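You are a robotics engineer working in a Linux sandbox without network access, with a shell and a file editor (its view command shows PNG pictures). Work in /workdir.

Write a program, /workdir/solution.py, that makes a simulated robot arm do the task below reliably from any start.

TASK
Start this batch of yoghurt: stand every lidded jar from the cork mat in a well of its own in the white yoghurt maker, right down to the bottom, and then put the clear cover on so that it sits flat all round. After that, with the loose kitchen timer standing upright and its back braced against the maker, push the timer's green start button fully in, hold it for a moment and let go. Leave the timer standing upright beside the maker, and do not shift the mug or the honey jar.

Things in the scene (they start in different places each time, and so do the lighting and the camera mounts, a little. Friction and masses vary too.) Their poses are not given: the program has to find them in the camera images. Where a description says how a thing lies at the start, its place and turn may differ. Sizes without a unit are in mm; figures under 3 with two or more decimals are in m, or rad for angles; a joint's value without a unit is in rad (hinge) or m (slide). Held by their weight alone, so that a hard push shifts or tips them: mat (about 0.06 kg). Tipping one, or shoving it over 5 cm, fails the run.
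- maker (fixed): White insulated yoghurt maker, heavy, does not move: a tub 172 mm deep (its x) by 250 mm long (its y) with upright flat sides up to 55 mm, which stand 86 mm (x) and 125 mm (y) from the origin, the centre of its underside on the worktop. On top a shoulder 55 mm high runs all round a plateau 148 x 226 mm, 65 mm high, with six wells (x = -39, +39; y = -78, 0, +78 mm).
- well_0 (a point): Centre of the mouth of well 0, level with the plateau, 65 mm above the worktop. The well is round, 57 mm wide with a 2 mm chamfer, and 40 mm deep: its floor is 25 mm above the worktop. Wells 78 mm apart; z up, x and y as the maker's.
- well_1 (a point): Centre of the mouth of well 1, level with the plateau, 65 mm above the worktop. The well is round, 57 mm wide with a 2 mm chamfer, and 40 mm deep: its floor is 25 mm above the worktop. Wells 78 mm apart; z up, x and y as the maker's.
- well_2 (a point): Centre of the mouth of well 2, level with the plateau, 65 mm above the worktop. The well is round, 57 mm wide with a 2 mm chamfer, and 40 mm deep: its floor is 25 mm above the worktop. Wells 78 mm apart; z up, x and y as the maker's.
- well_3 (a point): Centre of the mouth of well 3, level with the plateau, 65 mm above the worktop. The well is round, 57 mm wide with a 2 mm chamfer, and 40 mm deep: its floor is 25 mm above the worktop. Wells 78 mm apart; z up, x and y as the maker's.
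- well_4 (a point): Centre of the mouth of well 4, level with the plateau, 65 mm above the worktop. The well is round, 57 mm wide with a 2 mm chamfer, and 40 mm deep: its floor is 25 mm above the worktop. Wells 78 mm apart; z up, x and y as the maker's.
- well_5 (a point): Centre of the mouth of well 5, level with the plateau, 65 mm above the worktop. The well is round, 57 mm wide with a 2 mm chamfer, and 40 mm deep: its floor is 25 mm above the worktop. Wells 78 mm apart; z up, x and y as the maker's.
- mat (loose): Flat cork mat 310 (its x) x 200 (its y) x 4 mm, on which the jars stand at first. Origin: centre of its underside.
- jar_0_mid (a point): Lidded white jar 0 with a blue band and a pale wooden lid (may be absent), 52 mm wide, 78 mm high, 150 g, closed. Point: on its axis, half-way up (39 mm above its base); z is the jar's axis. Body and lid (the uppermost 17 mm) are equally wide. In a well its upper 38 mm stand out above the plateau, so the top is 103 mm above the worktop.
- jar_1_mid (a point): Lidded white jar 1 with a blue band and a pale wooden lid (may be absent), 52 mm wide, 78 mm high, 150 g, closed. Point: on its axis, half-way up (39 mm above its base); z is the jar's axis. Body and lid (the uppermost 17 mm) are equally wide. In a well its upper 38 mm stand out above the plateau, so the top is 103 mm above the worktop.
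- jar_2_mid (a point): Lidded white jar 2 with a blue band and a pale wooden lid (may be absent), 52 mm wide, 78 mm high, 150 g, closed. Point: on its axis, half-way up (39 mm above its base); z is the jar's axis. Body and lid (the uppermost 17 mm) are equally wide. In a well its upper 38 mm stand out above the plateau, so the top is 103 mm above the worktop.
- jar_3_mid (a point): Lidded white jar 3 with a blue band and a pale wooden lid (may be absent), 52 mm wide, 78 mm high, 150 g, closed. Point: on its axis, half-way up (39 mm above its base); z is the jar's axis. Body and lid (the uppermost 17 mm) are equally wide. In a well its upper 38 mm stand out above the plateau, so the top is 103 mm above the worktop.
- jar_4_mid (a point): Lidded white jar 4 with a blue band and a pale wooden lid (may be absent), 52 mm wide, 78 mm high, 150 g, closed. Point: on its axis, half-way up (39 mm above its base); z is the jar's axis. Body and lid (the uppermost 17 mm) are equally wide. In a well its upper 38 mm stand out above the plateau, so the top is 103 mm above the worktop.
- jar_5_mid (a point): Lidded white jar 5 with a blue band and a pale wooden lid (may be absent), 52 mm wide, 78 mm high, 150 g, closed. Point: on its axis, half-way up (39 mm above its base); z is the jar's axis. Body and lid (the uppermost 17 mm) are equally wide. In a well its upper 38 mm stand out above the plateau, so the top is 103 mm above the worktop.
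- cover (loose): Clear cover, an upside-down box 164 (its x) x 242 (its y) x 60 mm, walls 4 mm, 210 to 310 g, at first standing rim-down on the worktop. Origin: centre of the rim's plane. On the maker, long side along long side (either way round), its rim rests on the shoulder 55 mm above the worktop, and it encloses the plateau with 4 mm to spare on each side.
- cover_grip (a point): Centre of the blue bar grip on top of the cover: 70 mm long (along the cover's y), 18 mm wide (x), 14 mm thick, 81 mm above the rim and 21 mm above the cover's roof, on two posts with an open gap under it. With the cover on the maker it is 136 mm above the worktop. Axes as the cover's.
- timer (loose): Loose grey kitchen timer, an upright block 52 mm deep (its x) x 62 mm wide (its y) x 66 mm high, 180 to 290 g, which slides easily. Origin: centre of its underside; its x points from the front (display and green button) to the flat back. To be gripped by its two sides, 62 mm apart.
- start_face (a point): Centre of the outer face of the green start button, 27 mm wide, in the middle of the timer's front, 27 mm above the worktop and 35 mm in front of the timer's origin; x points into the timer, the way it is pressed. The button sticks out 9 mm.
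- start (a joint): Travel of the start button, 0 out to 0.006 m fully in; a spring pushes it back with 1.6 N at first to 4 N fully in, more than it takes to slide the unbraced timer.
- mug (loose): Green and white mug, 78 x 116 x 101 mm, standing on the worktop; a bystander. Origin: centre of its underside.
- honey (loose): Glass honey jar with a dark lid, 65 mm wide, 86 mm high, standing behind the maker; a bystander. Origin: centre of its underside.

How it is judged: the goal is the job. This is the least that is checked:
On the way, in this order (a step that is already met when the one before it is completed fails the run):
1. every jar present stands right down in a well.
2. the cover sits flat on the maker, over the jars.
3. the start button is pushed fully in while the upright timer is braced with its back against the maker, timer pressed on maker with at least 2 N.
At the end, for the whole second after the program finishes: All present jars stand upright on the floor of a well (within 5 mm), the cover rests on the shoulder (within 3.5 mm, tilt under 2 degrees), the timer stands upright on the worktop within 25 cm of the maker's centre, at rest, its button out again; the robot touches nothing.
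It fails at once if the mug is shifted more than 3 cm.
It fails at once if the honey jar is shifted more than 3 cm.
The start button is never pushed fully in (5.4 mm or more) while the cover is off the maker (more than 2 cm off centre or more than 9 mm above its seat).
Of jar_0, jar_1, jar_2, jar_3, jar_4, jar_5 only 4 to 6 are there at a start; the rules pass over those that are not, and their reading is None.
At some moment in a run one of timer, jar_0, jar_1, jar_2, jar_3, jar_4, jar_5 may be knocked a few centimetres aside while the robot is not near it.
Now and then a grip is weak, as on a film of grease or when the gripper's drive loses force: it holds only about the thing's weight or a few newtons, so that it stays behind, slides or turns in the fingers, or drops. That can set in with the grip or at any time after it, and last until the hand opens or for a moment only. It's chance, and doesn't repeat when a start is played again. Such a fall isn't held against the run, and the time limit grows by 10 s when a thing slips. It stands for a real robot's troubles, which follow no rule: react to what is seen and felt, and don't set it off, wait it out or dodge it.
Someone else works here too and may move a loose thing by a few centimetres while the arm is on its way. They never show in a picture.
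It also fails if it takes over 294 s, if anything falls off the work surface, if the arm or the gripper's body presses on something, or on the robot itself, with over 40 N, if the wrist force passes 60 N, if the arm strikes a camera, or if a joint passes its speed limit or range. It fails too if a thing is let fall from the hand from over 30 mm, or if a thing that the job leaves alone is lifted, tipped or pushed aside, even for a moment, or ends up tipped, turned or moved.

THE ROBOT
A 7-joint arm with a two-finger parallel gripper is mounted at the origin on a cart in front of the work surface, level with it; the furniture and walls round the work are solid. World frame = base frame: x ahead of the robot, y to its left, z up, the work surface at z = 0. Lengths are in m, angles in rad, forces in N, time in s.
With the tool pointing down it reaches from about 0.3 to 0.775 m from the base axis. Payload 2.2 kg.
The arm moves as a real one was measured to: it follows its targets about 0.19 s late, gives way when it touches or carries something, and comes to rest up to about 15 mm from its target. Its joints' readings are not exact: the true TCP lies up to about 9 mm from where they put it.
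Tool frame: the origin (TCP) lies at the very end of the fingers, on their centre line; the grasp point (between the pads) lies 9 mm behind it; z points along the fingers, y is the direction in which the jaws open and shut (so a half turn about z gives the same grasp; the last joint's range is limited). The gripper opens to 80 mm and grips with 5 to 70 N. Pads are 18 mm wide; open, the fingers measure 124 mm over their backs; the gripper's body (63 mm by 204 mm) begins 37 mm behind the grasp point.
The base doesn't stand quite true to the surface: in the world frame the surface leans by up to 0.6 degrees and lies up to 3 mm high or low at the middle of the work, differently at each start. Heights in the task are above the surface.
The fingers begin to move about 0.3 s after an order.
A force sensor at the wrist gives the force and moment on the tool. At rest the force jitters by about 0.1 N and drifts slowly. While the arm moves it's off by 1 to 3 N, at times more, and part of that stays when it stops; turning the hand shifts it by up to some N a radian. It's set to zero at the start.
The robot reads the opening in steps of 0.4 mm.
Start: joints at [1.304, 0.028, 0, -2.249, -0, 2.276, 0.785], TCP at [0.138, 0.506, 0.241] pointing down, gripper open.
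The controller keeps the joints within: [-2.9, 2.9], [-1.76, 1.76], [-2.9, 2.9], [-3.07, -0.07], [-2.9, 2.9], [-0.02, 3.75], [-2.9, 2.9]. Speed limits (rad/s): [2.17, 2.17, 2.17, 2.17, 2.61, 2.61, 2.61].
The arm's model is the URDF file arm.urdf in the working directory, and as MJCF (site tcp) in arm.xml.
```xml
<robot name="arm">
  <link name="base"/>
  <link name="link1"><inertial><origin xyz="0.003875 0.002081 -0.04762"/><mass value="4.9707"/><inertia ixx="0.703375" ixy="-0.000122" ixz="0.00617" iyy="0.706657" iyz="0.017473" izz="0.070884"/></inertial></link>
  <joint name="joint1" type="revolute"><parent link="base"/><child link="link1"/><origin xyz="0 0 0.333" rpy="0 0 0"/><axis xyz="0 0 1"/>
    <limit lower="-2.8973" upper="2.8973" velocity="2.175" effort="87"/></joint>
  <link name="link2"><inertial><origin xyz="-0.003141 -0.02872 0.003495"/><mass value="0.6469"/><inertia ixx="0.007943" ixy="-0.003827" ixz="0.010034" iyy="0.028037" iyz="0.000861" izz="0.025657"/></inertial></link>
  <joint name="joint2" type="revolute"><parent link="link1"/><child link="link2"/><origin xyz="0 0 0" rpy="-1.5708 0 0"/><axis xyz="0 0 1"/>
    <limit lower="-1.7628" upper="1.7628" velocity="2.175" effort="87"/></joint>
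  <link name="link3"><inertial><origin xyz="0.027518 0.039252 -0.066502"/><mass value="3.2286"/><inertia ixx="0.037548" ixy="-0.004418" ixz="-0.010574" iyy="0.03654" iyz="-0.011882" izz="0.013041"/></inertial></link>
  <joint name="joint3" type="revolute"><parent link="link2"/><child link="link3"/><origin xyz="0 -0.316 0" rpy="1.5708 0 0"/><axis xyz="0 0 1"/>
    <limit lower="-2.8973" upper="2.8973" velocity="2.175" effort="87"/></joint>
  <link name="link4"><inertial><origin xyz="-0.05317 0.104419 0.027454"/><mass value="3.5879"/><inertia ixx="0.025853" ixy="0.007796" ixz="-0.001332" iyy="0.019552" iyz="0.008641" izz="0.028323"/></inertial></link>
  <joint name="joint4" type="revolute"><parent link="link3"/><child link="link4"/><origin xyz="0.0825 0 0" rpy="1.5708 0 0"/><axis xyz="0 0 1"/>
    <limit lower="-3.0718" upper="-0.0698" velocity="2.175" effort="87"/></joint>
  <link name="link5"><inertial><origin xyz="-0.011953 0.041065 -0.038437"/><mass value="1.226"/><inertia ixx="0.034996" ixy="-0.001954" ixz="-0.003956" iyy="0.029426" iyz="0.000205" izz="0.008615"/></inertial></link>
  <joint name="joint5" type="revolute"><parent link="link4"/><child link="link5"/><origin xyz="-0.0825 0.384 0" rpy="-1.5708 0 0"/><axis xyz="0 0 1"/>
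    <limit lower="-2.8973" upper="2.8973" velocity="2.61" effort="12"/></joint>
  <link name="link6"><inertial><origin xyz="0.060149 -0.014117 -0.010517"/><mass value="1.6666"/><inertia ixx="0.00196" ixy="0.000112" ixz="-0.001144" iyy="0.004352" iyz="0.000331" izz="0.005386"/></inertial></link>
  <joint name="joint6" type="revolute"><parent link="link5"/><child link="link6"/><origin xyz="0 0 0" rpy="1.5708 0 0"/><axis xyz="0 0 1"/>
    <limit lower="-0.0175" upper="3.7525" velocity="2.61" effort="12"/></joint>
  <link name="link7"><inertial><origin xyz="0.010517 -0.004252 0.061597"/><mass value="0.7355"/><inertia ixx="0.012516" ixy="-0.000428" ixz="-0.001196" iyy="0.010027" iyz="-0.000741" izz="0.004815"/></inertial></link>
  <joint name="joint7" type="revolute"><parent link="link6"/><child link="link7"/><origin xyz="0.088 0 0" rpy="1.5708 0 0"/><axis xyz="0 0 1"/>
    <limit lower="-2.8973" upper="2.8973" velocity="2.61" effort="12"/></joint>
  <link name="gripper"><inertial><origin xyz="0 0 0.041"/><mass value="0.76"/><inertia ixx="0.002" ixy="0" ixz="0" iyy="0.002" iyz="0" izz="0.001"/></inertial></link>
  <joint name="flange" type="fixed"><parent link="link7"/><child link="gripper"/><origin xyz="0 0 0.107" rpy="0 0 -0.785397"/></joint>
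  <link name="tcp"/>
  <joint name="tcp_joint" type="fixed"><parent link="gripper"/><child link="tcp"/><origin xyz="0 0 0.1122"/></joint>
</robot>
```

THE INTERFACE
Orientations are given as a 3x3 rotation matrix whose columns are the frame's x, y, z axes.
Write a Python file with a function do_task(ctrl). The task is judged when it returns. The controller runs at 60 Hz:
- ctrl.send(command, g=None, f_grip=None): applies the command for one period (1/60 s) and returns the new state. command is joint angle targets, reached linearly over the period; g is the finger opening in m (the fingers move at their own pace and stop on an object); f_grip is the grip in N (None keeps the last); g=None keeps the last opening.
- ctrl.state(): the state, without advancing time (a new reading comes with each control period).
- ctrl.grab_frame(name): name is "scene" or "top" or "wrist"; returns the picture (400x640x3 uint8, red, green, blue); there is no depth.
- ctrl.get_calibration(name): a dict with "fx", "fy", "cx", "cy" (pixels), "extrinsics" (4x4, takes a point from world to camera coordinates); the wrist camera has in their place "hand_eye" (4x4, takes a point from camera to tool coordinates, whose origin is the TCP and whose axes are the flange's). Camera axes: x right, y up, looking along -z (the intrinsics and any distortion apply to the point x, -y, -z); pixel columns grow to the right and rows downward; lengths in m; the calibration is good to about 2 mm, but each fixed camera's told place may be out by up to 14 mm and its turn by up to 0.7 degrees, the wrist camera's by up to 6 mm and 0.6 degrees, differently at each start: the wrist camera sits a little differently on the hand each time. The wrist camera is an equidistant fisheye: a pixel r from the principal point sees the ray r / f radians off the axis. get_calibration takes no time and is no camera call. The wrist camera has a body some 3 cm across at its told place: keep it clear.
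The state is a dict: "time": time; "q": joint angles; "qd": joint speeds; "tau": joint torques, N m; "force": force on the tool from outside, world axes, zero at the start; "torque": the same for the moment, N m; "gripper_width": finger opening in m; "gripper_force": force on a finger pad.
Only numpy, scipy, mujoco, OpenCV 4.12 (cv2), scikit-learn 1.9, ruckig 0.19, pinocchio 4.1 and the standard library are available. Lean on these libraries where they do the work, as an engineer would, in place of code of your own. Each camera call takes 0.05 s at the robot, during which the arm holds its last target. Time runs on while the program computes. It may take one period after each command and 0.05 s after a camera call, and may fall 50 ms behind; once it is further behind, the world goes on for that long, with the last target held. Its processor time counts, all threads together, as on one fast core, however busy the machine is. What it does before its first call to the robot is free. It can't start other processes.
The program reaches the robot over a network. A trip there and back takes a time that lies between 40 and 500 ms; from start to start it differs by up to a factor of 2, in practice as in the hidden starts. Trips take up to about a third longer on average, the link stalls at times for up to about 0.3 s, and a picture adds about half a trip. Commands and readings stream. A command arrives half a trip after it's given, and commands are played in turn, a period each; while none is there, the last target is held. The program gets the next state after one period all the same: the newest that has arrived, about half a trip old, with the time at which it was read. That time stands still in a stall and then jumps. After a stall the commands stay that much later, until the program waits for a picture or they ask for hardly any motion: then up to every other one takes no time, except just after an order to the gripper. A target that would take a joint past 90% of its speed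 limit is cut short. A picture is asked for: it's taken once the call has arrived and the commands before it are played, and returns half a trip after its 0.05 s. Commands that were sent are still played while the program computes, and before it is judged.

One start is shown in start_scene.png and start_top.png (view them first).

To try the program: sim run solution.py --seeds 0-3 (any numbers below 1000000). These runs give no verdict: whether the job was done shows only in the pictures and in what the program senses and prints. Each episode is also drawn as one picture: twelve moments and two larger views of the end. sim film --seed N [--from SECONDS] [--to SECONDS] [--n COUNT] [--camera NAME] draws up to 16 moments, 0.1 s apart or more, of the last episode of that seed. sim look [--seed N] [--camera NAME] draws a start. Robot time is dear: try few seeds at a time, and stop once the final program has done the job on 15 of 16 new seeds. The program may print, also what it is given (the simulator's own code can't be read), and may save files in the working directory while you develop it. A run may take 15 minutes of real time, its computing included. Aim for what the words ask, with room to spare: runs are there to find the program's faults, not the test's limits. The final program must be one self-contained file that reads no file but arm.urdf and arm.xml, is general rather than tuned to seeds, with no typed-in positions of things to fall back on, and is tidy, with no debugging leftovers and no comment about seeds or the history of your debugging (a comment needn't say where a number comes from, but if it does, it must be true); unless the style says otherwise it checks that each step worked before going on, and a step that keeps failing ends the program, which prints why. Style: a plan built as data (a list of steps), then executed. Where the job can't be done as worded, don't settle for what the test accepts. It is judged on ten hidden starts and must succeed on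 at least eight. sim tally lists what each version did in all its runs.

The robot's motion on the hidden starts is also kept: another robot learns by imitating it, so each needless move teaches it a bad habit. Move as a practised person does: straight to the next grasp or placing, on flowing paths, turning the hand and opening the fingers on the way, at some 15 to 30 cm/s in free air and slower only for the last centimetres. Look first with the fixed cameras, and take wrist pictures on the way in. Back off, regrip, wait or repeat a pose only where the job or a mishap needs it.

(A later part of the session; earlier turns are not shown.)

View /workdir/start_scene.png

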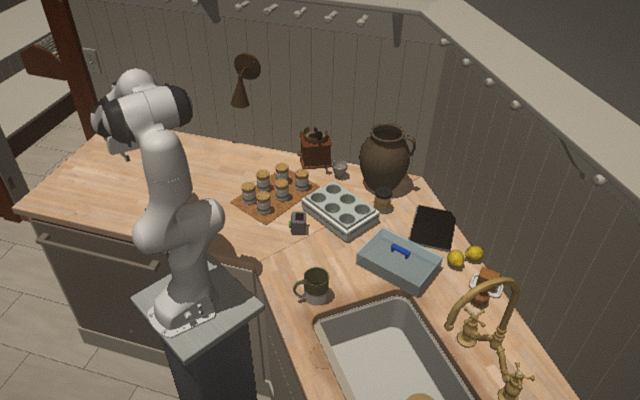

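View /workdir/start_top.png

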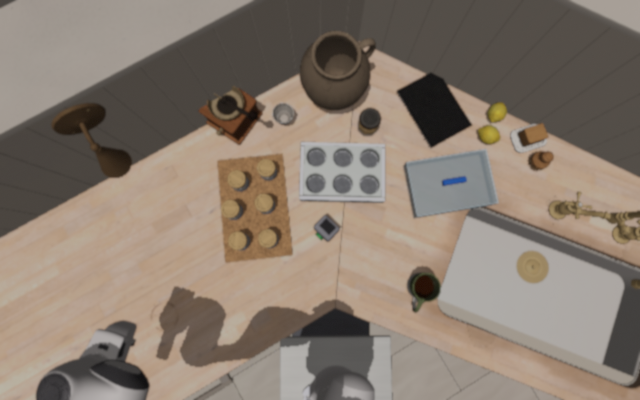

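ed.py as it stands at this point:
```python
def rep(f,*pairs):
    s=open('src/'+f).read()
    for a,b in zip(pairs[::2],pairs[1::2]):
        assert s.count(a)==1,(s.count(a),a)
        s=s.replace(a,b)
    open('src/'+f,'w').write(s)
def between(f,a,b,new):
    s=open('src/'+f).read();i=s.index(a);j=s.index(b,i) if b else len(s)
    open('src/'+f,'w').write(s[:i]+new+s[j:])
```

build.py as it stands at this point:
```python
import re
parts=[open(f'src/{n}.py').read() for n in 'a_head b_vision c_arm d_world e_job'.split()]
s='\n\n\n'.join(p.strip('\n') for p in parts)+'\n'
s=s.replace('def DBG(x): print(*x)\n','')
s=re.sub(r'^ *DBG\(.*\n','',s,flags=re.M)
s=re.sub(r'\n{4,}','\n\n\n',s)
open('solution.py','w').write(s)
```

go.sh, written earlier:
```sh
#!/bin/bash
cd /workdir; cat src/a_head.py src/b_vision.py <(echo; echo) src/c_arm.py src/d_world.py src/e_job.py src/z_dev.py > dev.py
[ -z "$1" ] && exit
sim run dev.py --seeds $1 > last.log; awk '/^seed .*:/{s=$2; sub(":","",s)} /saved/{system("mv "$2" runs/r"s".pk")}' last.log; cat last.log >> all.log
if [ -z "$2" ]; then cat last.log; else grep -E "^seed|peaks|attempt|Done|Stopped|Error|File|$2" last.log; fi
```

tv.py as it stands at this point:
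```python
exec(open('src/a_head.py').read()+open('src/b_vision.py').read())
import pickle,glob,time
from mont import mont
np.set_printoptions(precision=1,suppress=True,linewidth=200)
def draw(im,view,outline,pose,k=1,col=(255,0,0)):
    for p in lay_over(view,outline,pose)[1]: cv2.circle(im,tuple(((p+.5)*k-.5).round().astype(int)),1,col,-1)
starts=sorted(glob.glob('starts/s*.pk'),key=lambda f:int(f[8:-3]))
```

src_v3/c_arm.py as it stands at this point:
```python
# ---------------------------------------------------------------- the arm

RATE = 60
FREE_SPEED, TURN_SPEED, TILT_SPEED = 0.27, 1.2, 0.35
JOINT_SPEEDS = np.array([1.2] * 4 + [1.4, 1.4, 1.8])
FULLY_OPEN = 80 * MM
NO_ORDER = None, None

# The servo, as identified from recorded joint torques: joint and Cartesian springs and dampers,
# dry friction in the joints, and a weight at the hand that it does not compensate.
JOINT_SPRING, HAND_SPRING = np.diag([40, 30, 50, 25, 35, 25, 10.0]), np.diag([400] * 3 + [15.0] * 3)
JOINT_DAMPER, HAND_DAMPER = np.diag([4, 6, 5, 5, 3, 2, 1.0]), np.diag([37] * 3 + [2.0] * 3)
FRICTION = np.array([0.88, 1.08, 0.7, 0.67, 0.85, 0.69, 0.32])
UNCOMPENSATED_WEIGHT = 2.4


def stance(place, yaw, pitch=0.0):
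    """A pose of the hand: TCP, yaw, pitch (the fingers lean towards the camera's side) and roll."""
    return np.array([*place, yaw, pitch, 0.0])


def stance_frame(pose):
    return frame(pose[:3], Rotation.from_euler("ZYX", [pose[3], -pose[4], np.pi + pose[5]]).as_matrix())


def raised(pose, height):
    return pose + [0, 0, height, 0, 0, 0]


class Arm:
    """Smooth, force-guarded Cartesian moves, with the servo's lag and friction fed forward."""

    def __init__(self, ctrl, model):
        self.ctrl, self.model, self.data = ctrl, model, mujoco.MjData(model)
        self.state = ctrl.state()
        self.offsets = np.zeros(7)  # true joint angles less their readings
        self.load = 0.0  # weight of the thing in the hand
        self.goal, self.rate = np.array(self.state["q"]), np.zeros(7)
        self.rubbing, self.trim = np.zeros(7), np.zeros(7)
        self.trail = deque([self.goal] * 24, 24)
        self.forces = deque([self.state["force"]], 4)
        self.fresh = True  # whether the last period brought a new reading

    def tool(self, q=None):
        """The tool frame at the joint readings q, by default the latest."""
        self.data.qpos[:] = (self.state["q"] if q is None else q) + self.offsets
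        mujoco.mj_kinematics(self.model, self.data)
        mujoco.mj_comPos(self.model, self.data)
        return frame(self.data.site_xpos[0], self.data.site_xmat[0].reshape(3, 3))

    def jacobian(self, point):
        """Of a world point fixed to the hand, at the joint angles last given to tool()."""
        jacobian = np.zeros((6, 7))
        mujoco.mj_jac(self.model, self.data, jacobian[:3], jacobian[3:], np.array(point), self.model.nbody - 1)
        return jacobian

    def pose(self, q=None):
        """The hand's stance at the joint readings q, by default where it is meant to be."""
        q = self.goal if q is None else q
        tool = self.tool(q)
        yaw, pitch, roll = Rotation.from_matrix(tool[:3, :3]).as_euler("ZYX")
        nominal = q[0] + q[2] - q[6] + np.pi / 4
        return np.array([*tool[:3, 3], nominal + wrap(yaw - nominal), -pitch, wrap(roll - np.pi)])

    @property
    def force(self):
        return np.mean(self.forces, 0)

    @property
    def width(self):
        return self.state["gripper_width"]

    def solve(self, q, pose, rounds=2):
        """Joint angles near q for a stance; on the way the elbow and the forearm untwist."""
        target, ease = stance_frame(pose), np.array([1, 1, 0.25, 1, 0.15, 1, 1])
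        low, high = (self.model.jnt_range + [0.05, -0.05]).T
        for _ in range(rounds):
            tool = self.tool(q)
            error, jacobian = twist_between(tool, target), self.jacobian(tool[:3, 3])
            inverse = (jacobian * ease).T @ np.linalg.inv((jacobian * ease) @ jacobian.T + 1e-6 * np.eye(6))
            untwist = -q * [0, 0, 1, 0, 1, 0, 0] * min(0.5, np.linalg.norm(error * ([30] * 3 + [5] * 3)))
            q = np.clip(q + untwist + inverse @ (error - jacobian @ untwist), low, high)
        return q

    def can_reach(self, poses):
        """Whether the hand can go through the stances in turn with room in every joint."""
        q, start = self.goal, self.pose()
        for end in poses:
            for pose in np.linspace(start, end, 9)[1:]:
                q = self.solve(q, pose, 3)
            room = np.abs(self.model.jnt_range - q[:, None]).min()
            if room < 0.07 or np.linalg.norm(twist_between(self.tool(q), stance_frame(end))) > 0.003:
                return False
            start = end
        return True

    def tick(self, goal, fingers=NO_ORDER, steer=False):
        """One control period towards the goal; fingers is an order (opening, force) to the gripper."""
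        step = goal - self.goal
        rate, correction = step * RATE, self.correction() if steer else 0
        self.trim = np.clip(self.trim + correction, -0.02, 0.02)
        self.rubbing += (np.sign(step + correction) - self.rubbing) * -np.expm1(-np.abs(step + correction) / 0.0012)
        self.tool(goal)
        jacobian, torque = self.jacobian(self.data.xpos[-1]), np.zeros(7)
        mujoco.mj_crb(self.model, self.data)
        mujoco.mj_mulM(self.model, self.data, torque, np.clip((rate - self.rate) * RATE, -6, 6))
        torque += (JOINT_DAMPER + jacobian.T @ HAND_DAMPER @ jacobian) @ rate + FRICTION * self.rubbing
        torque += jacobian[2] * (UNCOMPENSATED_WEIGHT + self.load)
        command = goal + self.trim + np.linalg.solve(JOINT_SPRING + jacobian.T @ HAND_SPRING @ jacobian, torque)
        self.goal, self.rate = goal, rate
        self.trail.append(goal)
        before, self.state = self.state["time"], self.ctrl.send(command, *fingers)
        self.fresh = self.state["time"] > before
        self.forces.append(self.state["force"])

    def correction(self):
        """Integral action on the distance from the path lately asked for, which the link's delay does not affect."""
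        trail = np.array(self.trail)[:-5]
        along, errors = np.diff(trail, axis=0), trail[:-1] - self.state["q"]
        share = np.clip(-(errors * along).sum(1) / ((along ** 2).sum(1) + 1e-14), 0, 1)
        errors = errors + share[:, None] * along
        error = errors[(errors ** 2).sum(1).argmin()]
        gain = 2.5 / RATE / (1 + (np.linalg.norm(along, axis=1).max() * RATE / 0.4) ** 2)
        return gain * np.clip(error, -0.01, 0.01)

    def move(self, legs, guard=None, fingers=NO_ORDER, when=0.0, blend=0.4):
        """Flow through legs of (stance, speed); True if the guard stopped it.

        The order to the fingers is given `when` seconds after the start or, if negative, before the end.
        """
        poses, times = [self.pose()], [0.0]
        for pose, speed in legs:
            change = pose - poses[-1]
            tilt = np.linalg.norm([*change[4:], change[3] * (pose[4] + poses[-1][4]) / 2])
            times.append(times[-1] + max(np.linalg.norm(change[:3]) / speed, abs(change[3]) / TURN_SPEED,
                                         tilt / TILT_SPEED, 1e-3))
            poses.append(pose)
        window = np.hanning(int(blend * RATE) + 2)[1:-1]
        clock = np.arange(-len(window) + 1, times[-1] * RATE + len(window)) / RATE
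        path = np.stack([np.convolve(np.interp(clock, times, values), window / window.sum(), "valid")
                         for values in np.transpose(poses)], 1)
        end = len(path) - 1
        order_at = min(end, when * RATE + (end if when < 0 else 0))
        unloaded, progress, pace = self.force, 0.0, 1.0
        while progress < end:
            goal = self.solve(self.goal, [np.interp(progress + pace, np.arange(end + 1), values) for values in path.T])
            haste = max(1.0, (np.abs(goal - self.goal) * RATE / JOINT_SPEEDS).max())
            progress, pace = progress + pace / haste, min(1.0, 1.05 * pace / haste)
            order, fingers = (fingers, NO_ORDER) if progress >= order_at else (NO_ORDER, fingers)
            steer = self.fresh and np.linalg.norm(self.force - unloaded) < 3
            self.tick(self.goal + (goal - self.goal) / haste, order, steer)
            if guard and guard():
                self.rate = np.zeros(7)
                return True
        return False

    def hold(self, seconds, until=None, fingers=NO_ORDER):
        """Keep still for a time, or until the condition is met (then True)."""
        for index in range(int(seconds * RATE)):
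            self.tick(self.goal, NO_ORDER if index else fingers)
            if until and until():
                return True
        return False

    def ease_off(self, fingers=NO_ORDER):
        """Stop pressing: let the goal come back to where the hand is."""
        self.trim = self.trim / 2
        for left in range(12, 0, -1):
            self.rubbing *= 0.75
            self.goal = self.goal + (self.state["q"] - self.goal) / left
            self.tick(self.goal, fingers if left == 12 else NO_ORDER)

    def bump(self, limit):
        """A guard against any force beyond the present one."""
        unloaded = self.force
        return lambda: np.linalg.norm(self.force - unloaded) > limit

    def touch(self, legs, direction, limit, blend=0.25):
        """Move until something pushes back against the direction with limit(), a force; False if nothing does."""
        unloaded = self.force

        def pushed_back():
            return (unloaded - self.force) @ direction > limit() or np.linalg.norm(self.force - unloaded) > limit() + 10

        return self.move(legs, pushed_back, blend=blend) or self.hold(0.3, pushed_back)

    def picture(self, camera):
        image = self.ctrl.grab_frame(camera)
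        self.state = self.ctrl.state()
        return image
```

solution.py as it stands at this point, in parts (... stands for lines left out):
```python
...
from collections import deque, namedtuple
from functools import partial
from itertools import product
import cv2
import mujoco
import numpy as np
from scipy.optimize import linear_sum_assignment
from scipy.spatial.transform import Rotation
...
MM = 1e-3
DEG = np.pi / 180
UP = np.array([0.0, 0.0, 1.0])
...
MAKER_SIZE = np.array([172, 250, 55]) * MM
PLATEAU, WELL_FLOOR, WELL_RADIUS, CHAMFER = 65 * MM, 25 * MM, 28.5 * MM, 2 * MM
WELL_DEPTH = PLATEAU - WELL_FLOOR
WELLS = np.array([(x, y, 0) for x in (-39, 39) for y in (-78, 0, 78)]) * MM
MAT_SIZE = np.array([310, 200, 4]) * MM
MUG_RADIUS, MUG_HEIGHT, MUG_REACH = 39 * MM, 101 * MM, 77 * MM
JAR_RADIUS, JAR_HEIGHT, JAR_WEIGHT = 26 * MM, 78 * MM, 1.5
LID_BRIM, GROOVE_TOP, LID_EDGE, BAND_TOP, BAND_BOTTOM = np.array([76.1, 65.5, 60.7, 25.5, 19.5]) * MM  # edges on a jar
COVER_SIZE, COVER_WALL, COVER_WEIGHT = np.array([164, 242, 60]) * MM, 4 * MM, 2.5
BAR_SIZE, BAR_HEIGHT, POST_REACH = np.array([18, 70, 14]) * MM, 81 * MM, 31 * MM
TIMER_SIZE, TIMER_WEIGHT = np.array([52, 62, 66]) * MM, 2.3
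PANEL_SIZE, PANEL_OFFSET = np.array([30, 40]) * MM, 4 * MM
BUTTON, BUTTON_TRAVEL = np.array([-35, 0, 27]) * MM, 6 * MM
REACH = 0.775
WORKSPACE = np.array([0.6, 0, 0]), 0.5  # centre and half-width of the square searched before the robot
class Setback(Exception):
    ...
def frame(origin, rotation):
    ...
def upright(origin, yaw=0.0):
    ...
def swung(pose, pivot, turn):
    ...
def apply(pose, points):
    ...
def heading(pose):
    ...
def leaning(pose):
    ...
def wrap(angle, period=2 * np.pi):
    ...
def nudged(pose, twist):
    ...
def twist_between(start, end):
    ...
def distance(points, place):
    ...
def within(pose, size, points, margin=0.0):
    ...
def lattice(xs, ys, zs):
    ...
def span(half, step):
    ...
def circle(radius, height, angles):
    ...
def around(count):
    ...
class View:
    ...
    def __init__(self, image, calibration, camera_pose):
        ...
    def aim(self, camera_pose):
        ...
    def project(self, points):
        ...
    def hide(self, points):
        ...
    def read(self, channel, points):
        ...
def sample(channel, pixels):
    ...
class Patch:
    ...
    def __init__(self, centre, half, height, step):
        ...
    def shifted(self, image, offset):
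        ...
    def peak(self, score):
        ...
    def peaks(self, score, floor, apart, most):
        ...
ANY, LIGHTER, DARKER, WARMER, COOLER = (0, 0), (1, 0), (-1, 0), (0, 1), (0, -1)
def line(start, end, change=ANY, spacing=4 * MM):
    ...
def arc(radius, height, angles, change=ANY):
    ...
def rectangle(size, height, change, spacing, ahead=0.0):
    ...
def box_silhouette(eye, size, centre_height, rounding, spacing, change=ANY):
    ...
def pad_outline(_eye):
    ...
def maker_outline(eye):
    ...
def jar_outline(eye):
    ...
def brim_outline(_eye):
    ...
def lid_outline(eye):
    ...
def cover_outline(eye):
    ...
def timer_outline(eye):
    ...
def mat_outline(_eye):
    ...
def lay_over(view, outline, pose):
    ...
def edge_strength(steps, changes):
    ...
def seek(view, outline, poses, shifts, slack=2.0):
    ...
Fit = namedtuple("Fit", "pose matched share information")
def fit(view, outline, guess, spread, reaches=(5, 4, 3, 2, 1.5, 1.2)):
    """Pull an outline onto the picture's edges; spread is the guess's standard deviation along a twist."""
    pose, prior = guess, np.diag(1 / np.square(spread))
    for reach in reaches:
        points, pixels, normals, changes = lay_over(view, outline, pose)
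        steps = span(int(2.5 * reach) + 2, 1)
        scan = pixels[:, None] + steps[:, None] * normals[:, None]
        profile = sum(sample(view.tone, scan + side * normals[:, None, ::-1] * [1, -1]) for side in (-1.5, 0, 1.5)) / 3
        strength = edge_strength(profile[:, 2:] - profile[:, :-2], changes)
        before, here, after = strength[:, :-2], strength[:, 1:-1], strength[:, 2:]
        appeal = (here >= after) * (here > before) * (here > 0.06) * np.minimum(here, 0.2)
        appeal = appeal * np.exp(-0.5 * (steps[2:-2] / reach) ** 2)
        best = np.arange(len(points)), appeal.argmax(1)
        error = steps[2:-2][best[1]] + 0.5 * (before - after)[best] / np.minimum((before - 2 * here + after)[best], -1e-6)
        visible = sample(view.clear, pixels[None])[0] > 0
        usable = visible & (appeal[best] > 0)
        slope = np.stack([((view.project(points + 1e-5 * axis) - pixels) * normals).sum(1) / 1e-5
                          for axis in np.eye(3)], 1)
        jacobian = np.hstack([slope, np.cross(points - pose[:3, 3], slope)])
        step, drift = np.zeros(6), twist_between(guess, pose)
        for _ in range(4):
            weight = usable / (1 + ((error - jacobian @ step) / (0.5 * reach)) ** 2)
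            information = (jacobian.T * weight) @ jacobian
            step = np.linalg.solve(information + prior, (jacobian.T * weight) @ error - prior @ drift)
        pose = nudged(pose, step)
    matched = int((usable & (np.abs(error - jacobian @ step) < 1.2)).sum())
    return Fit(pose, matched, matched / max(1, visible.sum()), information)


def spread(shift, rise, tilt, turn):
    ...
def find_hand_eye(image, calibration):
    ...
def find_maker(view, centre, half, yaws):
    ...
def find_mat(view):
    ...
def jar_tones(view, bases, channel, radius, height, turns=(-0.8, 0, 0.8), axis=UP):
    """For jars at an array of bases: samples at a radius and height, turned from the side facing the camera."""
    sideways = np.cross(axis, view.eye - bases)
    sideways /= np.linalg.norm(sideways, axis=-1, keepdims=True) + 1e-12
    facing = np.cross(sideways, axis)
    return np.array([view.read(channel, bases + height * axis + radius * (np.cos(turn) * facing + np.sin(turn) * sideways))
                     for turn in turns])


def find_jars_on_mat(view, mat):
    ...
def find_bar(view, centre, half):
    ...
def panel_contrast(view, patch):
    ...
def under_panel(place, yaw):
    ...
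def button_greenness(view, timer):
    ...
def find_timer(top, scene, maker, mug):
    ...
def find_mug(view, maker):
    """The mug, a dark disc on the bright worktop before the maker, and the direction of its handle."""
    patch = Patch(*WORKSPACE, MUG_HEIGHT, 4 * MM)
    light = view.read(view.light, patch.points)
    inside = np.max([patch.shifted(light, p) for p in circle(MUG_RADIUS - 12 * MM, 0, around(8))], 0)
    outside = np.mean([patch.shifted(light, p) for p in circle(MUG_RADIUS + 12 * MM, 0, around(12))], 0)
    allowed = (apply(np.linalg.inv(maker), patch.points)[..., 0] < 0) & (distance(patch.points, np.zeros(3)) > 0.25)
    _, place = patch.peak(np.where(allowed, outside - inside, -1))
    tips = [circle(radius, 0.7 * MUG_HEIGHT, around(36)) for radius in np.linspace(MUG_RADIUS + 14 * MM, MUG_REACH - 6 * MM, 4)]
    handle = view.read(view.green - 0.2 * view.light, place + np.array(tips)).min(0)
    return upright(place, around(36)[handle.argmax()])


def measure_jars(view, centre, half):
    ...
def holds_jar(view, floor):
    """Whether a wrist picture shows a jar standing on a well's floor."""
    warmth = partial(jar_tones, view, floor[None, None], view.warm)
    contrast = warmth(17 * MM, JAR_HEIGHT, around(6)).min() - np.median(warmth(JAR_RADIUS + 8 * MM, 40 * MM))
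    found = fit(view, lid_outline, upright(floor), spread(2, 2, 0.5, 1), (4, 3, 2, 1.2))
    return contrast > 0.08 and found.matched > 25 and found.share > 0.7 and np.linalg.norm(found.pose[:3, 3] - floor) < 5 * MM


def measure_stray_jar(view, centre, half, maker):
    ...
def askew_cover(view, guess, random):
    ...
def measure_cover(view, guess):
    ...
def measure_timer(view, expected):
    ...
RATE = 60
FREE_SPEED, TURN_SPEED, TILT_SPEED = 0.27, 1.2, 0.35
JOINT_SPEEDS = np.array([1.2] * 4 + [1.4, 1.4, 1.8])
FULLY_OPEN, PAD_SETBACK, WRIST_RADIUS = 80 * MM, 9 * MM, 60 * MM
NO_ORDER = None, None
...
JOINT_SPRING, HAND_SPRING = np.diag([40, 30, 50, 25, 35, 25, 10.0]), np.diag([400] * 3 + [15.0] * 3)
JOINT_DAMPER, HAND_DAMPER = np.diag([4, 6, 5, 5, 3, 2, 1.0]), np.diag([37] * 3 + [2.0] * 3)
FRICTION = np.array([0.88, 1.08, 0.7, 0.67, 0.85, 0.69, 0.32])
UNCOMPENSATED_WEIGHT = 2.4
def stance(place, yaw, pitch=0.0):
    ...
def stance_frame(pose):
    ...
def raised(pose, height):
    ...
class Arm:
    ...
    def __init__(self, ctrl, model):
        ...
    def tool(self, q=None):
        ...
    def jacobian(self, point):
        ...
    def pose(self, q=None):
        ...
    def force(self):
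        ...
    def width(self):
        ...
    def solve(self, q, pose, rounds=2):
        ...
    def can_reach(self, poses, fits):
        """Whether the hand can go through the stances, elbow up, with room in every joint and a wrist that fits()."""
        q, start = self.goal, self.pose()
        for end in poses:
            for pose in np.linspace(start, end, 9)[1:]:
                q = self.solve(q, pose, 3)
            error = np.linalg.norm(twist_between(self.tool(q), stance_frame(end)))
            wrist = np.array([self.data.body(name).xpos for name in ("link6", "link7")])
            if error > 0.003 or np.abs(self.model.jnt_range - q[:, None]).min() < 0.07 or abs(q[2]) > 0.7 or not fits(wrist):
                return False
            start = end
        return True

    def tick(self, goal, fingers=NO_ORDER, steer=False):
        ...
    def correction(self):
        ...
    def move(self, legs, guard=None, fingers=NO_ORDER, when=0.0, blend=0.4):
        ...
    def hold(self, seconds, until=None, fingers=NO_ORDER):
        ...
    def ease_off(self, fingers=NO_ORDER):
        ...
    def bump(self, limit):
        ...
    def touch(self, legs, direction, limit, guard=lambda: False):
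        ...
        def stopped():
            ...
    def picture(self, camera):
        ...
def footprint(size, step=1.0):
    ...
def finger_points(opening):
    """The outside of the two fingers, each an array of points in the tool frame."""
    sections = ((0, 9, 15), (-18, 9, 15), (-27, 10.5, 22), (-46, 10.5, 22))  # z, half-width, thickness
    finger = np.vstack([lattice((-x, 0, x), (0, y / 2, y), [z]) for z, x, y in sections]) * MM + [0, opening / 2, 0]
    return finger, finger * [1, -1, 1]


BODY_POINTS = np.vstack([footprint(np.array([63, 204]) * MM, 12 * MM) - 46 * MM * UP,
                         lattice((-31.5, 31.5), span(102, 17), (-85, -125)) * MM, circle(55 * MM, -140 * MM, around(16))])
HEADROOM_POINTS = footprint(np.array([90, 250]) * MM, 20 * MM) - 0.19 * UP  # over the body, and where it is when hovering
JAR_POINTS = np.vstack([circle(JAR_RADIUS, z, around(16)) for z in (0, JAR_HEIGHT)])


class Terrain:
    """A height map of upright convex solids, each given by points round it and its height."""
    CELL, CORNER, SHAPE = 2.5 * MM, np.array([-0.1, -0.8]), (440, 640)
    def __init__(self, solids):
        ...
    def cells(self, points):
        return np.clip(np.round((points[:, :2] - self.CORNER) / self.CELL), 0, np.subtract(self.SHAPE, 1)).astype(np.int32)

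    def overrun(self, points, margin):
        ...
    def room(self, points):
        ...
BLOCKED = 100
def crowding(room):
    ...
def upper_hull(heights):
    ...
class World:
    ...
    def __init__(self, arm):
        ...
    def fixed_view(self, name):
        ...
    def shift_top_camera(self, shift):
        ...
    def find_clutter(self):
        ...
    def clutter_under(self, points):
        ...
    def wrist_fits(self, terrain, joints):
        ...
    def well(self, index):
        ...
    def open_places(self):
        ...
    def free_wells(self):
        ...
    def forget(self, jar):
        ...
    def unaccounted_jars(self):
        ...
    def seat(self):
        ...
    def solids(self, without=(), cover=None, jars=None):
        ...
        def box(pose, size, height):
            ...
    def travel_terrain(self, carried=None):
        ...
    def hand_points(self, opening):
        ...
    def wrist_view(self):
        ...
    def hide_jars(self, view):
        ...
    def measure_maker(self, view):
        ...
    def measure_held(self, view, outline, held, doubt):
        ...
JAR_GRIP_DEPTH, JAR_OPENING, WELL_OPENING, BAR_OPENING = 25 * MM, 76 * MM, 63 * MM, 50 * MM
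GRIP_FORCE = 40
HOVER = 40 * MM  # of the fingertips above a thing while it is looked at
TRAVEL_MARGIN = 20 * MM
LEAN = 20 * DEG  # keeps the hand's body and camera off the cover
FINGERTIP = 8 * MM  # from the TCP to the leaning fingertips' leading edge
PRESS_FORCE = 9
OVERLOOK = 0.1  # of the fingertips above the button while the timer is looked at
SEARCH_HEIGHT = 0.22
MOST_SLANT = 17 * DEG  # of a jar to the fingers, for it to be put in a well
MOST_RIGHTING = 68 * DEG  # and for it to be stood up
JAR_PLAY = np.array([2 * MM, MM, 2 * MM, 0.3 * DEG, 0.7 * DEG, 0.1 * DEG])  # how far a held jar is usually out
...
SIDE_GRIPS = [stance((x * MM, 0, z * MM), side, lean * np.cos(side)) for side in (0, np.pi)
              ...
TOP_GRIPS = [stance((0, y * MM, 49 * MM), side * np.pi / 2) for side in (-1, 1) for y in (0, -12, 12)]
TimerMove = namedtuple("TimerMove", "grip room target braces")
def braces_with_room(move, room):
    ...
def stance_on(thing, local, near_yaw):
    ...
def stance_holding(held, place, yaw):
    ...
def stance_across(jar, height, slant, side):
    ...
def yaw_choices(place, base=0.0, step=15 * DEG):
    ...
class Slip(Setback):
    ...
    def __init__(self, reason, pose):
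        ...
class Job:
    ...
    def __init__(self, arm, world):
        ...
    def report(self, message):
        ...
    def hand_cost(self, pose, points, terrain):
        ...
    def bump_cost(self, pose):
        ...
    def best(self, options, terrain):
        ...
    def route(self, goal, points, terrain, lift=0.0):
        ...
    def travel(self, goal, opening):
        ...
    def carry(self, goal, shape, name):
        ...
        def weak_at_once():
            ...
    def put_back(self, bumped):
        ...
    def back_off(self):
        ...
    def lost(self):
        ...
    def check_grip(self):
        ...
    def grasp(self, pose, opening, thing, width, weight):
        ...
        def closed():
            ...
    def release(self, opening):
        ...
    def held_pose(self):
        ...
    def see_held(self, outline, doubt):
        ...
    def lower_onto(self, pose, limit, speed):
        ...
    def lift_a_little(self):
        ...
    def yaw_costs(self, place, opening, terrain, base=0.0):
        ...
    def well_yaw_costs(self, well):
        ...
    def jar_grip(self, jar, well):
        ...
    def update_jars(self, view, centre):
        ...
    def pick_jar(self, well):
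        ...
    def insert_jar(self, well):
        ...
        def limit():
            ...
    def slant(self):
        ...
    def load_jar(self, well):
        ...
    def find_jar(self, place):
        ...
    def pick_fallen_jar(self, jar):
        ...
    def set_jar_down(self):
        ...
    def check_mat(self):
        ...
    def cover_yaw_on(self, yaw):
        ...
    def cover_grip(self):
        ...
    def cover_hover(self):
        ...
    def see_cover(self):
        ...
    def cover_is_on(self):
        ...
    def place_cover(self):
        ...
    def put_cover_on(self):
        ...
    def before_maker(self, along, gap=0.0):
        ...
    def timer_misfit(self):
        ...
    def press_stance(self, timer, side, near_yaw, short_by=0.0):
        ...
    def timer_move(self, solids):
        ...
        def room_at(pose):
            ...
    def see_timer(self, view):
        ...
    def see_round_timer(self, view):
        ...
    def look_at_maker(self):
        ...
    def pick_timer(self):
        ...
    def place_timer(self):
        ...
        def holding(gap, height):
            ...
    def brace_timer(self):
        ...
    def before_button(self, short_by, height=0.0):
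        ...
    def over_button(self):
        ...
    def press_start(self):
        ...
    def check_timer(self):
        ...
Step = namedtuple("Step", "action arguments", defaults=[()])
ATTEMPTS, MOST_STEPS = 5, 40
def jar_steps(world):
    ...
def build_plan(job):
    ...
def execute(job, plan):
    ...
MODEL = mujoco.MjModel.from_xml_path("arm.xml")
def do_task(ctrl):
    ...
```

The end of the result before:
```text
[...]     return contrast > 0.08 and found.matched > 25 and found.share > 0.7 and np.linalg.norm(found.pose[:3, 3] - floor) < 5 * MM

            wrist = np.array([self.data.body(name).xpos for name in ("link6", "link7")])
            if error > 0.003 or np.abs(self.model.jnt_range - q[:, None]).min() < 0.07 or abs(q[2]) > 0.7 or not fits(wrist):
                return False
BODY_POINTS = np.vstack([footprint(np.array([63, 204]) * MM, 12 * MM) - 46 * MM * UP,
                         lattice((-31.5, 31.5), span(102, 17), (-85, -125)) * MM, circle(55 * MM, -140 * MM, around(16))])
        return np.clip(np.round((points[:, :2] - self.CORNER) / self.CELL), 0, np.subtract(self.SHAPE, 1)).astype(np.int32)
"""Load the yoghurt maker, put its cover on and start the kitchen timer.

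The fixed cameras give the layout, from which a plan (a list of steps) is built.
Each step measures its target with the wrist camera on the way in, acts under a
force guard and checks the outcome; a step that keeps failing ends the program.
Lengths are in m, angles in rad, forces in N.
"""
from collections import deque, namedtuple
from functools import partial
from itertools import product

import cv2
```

```bash
cd /workdir && python - <<'E'
from ed import *
rep('b_vision.py','''        error = steps[2:-2][best[1]] + 0.5 * (before - after)[best] / np.minimum((before - 2 * here + after)[best], -1e-6)
''','''        curvature = np.minimum((before - 2 * here + after)[best], -1e-6)
        error = steps[2:-2][best[1]] + 0.5 * (before - after)[best] / curvature
''','''    facing = np.cross(sideways, axis)
    return np.array([view.read(channel, bases + height * axis + radius * (np.cos(turn) * facing + np.sin(turn) * sideways))
''','''    facing, centres = np.cross(sideways, axis), bases + height * axis
    return np.array([view.read(channel, centres + radius * (np.cos(turn) * facing + np.sin(turn) * sideways))
''','''    tips = [circle(radius, 0.7 * MUG_HEIGHT, around(36)) for radius in np.linspace(MUG_RADIUS + 14 * MM, MUG_REACH - 6 * MM, 4)]
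''','''    radii = np.linspace(MUG_RADIUS + 14 * MM, MUG_REACH - 6 * MM, 4)
    tips = [circle(radius, 0.7 * MUG_HEIGHT, around(36)) for radius in radii]
''','''    return contrast > 0.08 and found.matched > 25 and found.share > 0.7 and np.linalg.norm(found.pose[:3, 3] - floor) < 5 * MM
''','''    seated = np.linalg.norm(found.pose[:3, 3] - floor) < 5 * MM
    return contrast > 0.08 and found.matched > 25 and found.share > 0.7 and seated
''')
rep('c_arm.py','''            if error > 0.003 or np.abs(self.model.jnt_range - q[:, None]).min() < 0.07 or abs(q[2]) > 0.7 or not fits(wrist):
''','''            room = np.abs(self.model.jnt_range - q[:, None]).min()
            if error > 0.003 or room < 0.07 or abs(q[2]) > 0.7 or not fits(wrist):
''')
rep('d_world.py','''(-85, -125)) * MM, circle(55''','''(-85, -125)) * MM,
                         circle(55''','''        return np.clip(np.round((points[:, :2] - self.CORNER) / self.CELL), 0, np.subtract(self.SHAPE, 1)).astype(np.int32)
''','''        cells = np.round((points[:, :2] - self.CORNER) / self.CELL)
        return np.clip(cells, 0, np.subtract(self.SHAPE, 1)).astype(np.int32)
''')
E
python build.py; python -m pyflakes solution.py; awk 'length>120{print FNR": "$0}' solution.py; ./go.sh 53,58-64 | grep -vE "^    (jar|  kf|maker|grasp|well|held|lower|seat|timer|cover|[0-9.]+ Step)" | cut -c1-200
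```

```text
seed 53: ran (56.32 s, 1.08 s of it while the program computed)
  peaks (forces smoothed over 0.04 s; joint_speed as a share of its limit): {'wrist_N': 16.33, 'joint_speed': 0.64}; upsets: ['jar_4 knocked at 43.5 s']
  printed:
    late/early (0.015, True) (0.015, True)
    press gap 1.1740792862898752 -60.01174273065791 -0.06484695972876553
    press 11.818386371657834 6.34777197878088 [  6.2   1.6  -0.8  -0.3 -14.2  -0.1]
    final gap -0.9541576358967907 0.22578311821405364
    Done after 55 s.
    saved runs/77321941.pk
seed 58: ran (78.83 s, 0.81 s of it while the program computed)
  peaks (forces smoothed over 0.04 s; joint_speed as a share of its limit): {'wrist_N': 16.02, 'joint_speed': 0.45}; upsets: ['cover was moved 17 mm at 9.6 s']
  printed:
    late/early (0.015, True) (0.015, True)
    5.2 s: the grip is weak
    press gap -0.0 29.98742354947653 0.1619209283935023
    press 12.041890335673608 6.71757485466276 [ 6.6 -1.5 -0.7  0.2 14.3  0.5]
    final gap 0.07417479609361788 0.040234617990143884
    Done after 77 s.
    saved runs/70085035.pk
seed 59: ran (62.78 s, 1.18 s of it while the program computed)
  peaks (forces smoothed over 0.04 s; joint_speed as a share of its limit): {'wrist_N': 16.55, 'joint_speed': 0.54}; upsets: ['jar_4 knocked at 34.7 s', 'cover was moved 15 mm at 43.0 s']
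  printed:
    late/early (0.01, True) (0.015, True)
    46.3 s: put_cover_on, attempt 1: the grip is weak
    press gap 0.9521651371166007 -1.312081485888593 -0.04122407941055962
    press 11.517512324184084 6.265313974009873 [  6.3  -0.4  -0.8  -0.5 -15.7  -0.4]
    final gap 2.15551590374663 0.008205362177687857
    Done after 61 s.
    saved runs/69130298.pk
seed 60: ran (71.8 s, 0.92 s of it while the program computed)
  peaks (forces smoothed over 0.04 s; joint_speed as a share of its limit): {'wrist_N': 16.02, 'joint_speed': 0.62}
  printed:
    late/early (0.015, True) (0.015, True)
    press gap -5.551115123125783e-14 0.36759037625655466 -0.0036210187082386315
    press 11.754154406502735 7.419549069620585 [ 7.2  1.8 -0.8 -1.2 14.   0.4]
    final gap -1.8759243891912636 0.30488773553021903
    Done after 70 s.
    saved runs/66110941.pk
seed 61: ran (56.43 s, 0.88 s of it while the program computed)
  peaks (forces smoothed over 0.04 s; joint_speed as a share of its limit): {'wrist_N': 15.87, 'joint_speed': 0.56}; upsets: ['cover was moved 24 mm at 35.3 s', 'jar_3 knocked at 44.3 s']
  printed:
    late/early (0.015, True) (0.015, True)
    press gap 0.93370580631702 -29.949431883718944 -0.024895660614295764
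    press 11.514822493006958 6.912328795008033 [  6.9   1.   -0.6  -0.9 -13.6  -0.3]
    final gap 0.7406458372903879 0.08674846991244572
    Done after 55 s.
    saved runs/74290305.pk
seed 62: ran (72.79 s, 1.03 s of it while the program computed)
  peaks (forces smoothed over 0.04 s; joint_speed as a share of its limit): {'wrist_N': 16.24, 'joint_speed': 0.69}; upsets: ['jar_4 knocked at 45.9 s', 'cover was moved 25 mm at 55.3 s']
  printed:
    late/early (0, False) (0.015, True)
    press gap 1.272964440209523 56.59610836392518 -0.18476654030109904
    press 11.833963253915543 6.5939456602762165 [  6.6  -0.5  -0.2   0.6 -14.4   0.6]
    final gap 2.298596450478696 -0.08674801817429152
    Done after 71 s.
    saved runs/65347105.pk
seed 63: ran (74.66 s, 1.07 s of it while the program computed)
  peaks (forces smoothed over 0.04 s; joint_speed as a share of its limit): {'wrist_N': 16.09, 'joint_speed': 0.53}; upsets: ['jar_5 knocked at 27.1 s', 'cover was moved 30 mm at 53.2 s']
  printed:
    late/early (0.015, True) (0.015, True)
    press gap -1.1102230246251565e-13 -59.72807408083502 0.034991714204357774
    press 12.134539170531953 6.294886965709908 [ 6.3  0.6 -0.9 -0.7 13.8 -0.2]
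    final gap -0.7865774481289334 0.2336959199702001
    Done after 73 s.
    saved runs/76062106.pk
seed 64: ran (72.0 s, 1.44 s of it while the program computed)
  peaks (forces smoothed over 0.04 s; joint_speed as a share of its limit): {'wrist_N': 15.53, 'joint_speed': 0.7}; upsets: ['cover was moved 25 mm at 8.1 s']
  printed:
    late/early (0.015, True) (0.015, True)
    press gap 1.3873375048757408 -60.01408542659619 -0.040888443007851556
    press 10.462359497989995 6.1977110500346795 [  6.3   0.9  -0.8   2.1 -10.2   0.6]
    final gap 2.6806249772550195 -0.0020994149230069304
    Done after 71 s.
    saved runs/67869625.pk
seed 53 drawn, picture: /workdir/pics/film_83_53.png
seed 58 drawn, picture: /workdir/pics/film_83_58.png
seed 59 drawn, picture: /workdir/pics/film_83_59.png
seed 60 drawn, picture: /workdir/pics/film_83_60.png
seed 61 drawn, picture: /workdir/pics/film_83_61.png
seed 62 drawn, picture: /workdir/pics/film_83_62.png
seed 63 drawn, picture: /workdir/pics/film_83_63.png
seed 64 drawn, picture: /workdir/pics/film_83_64.png
8 run
```

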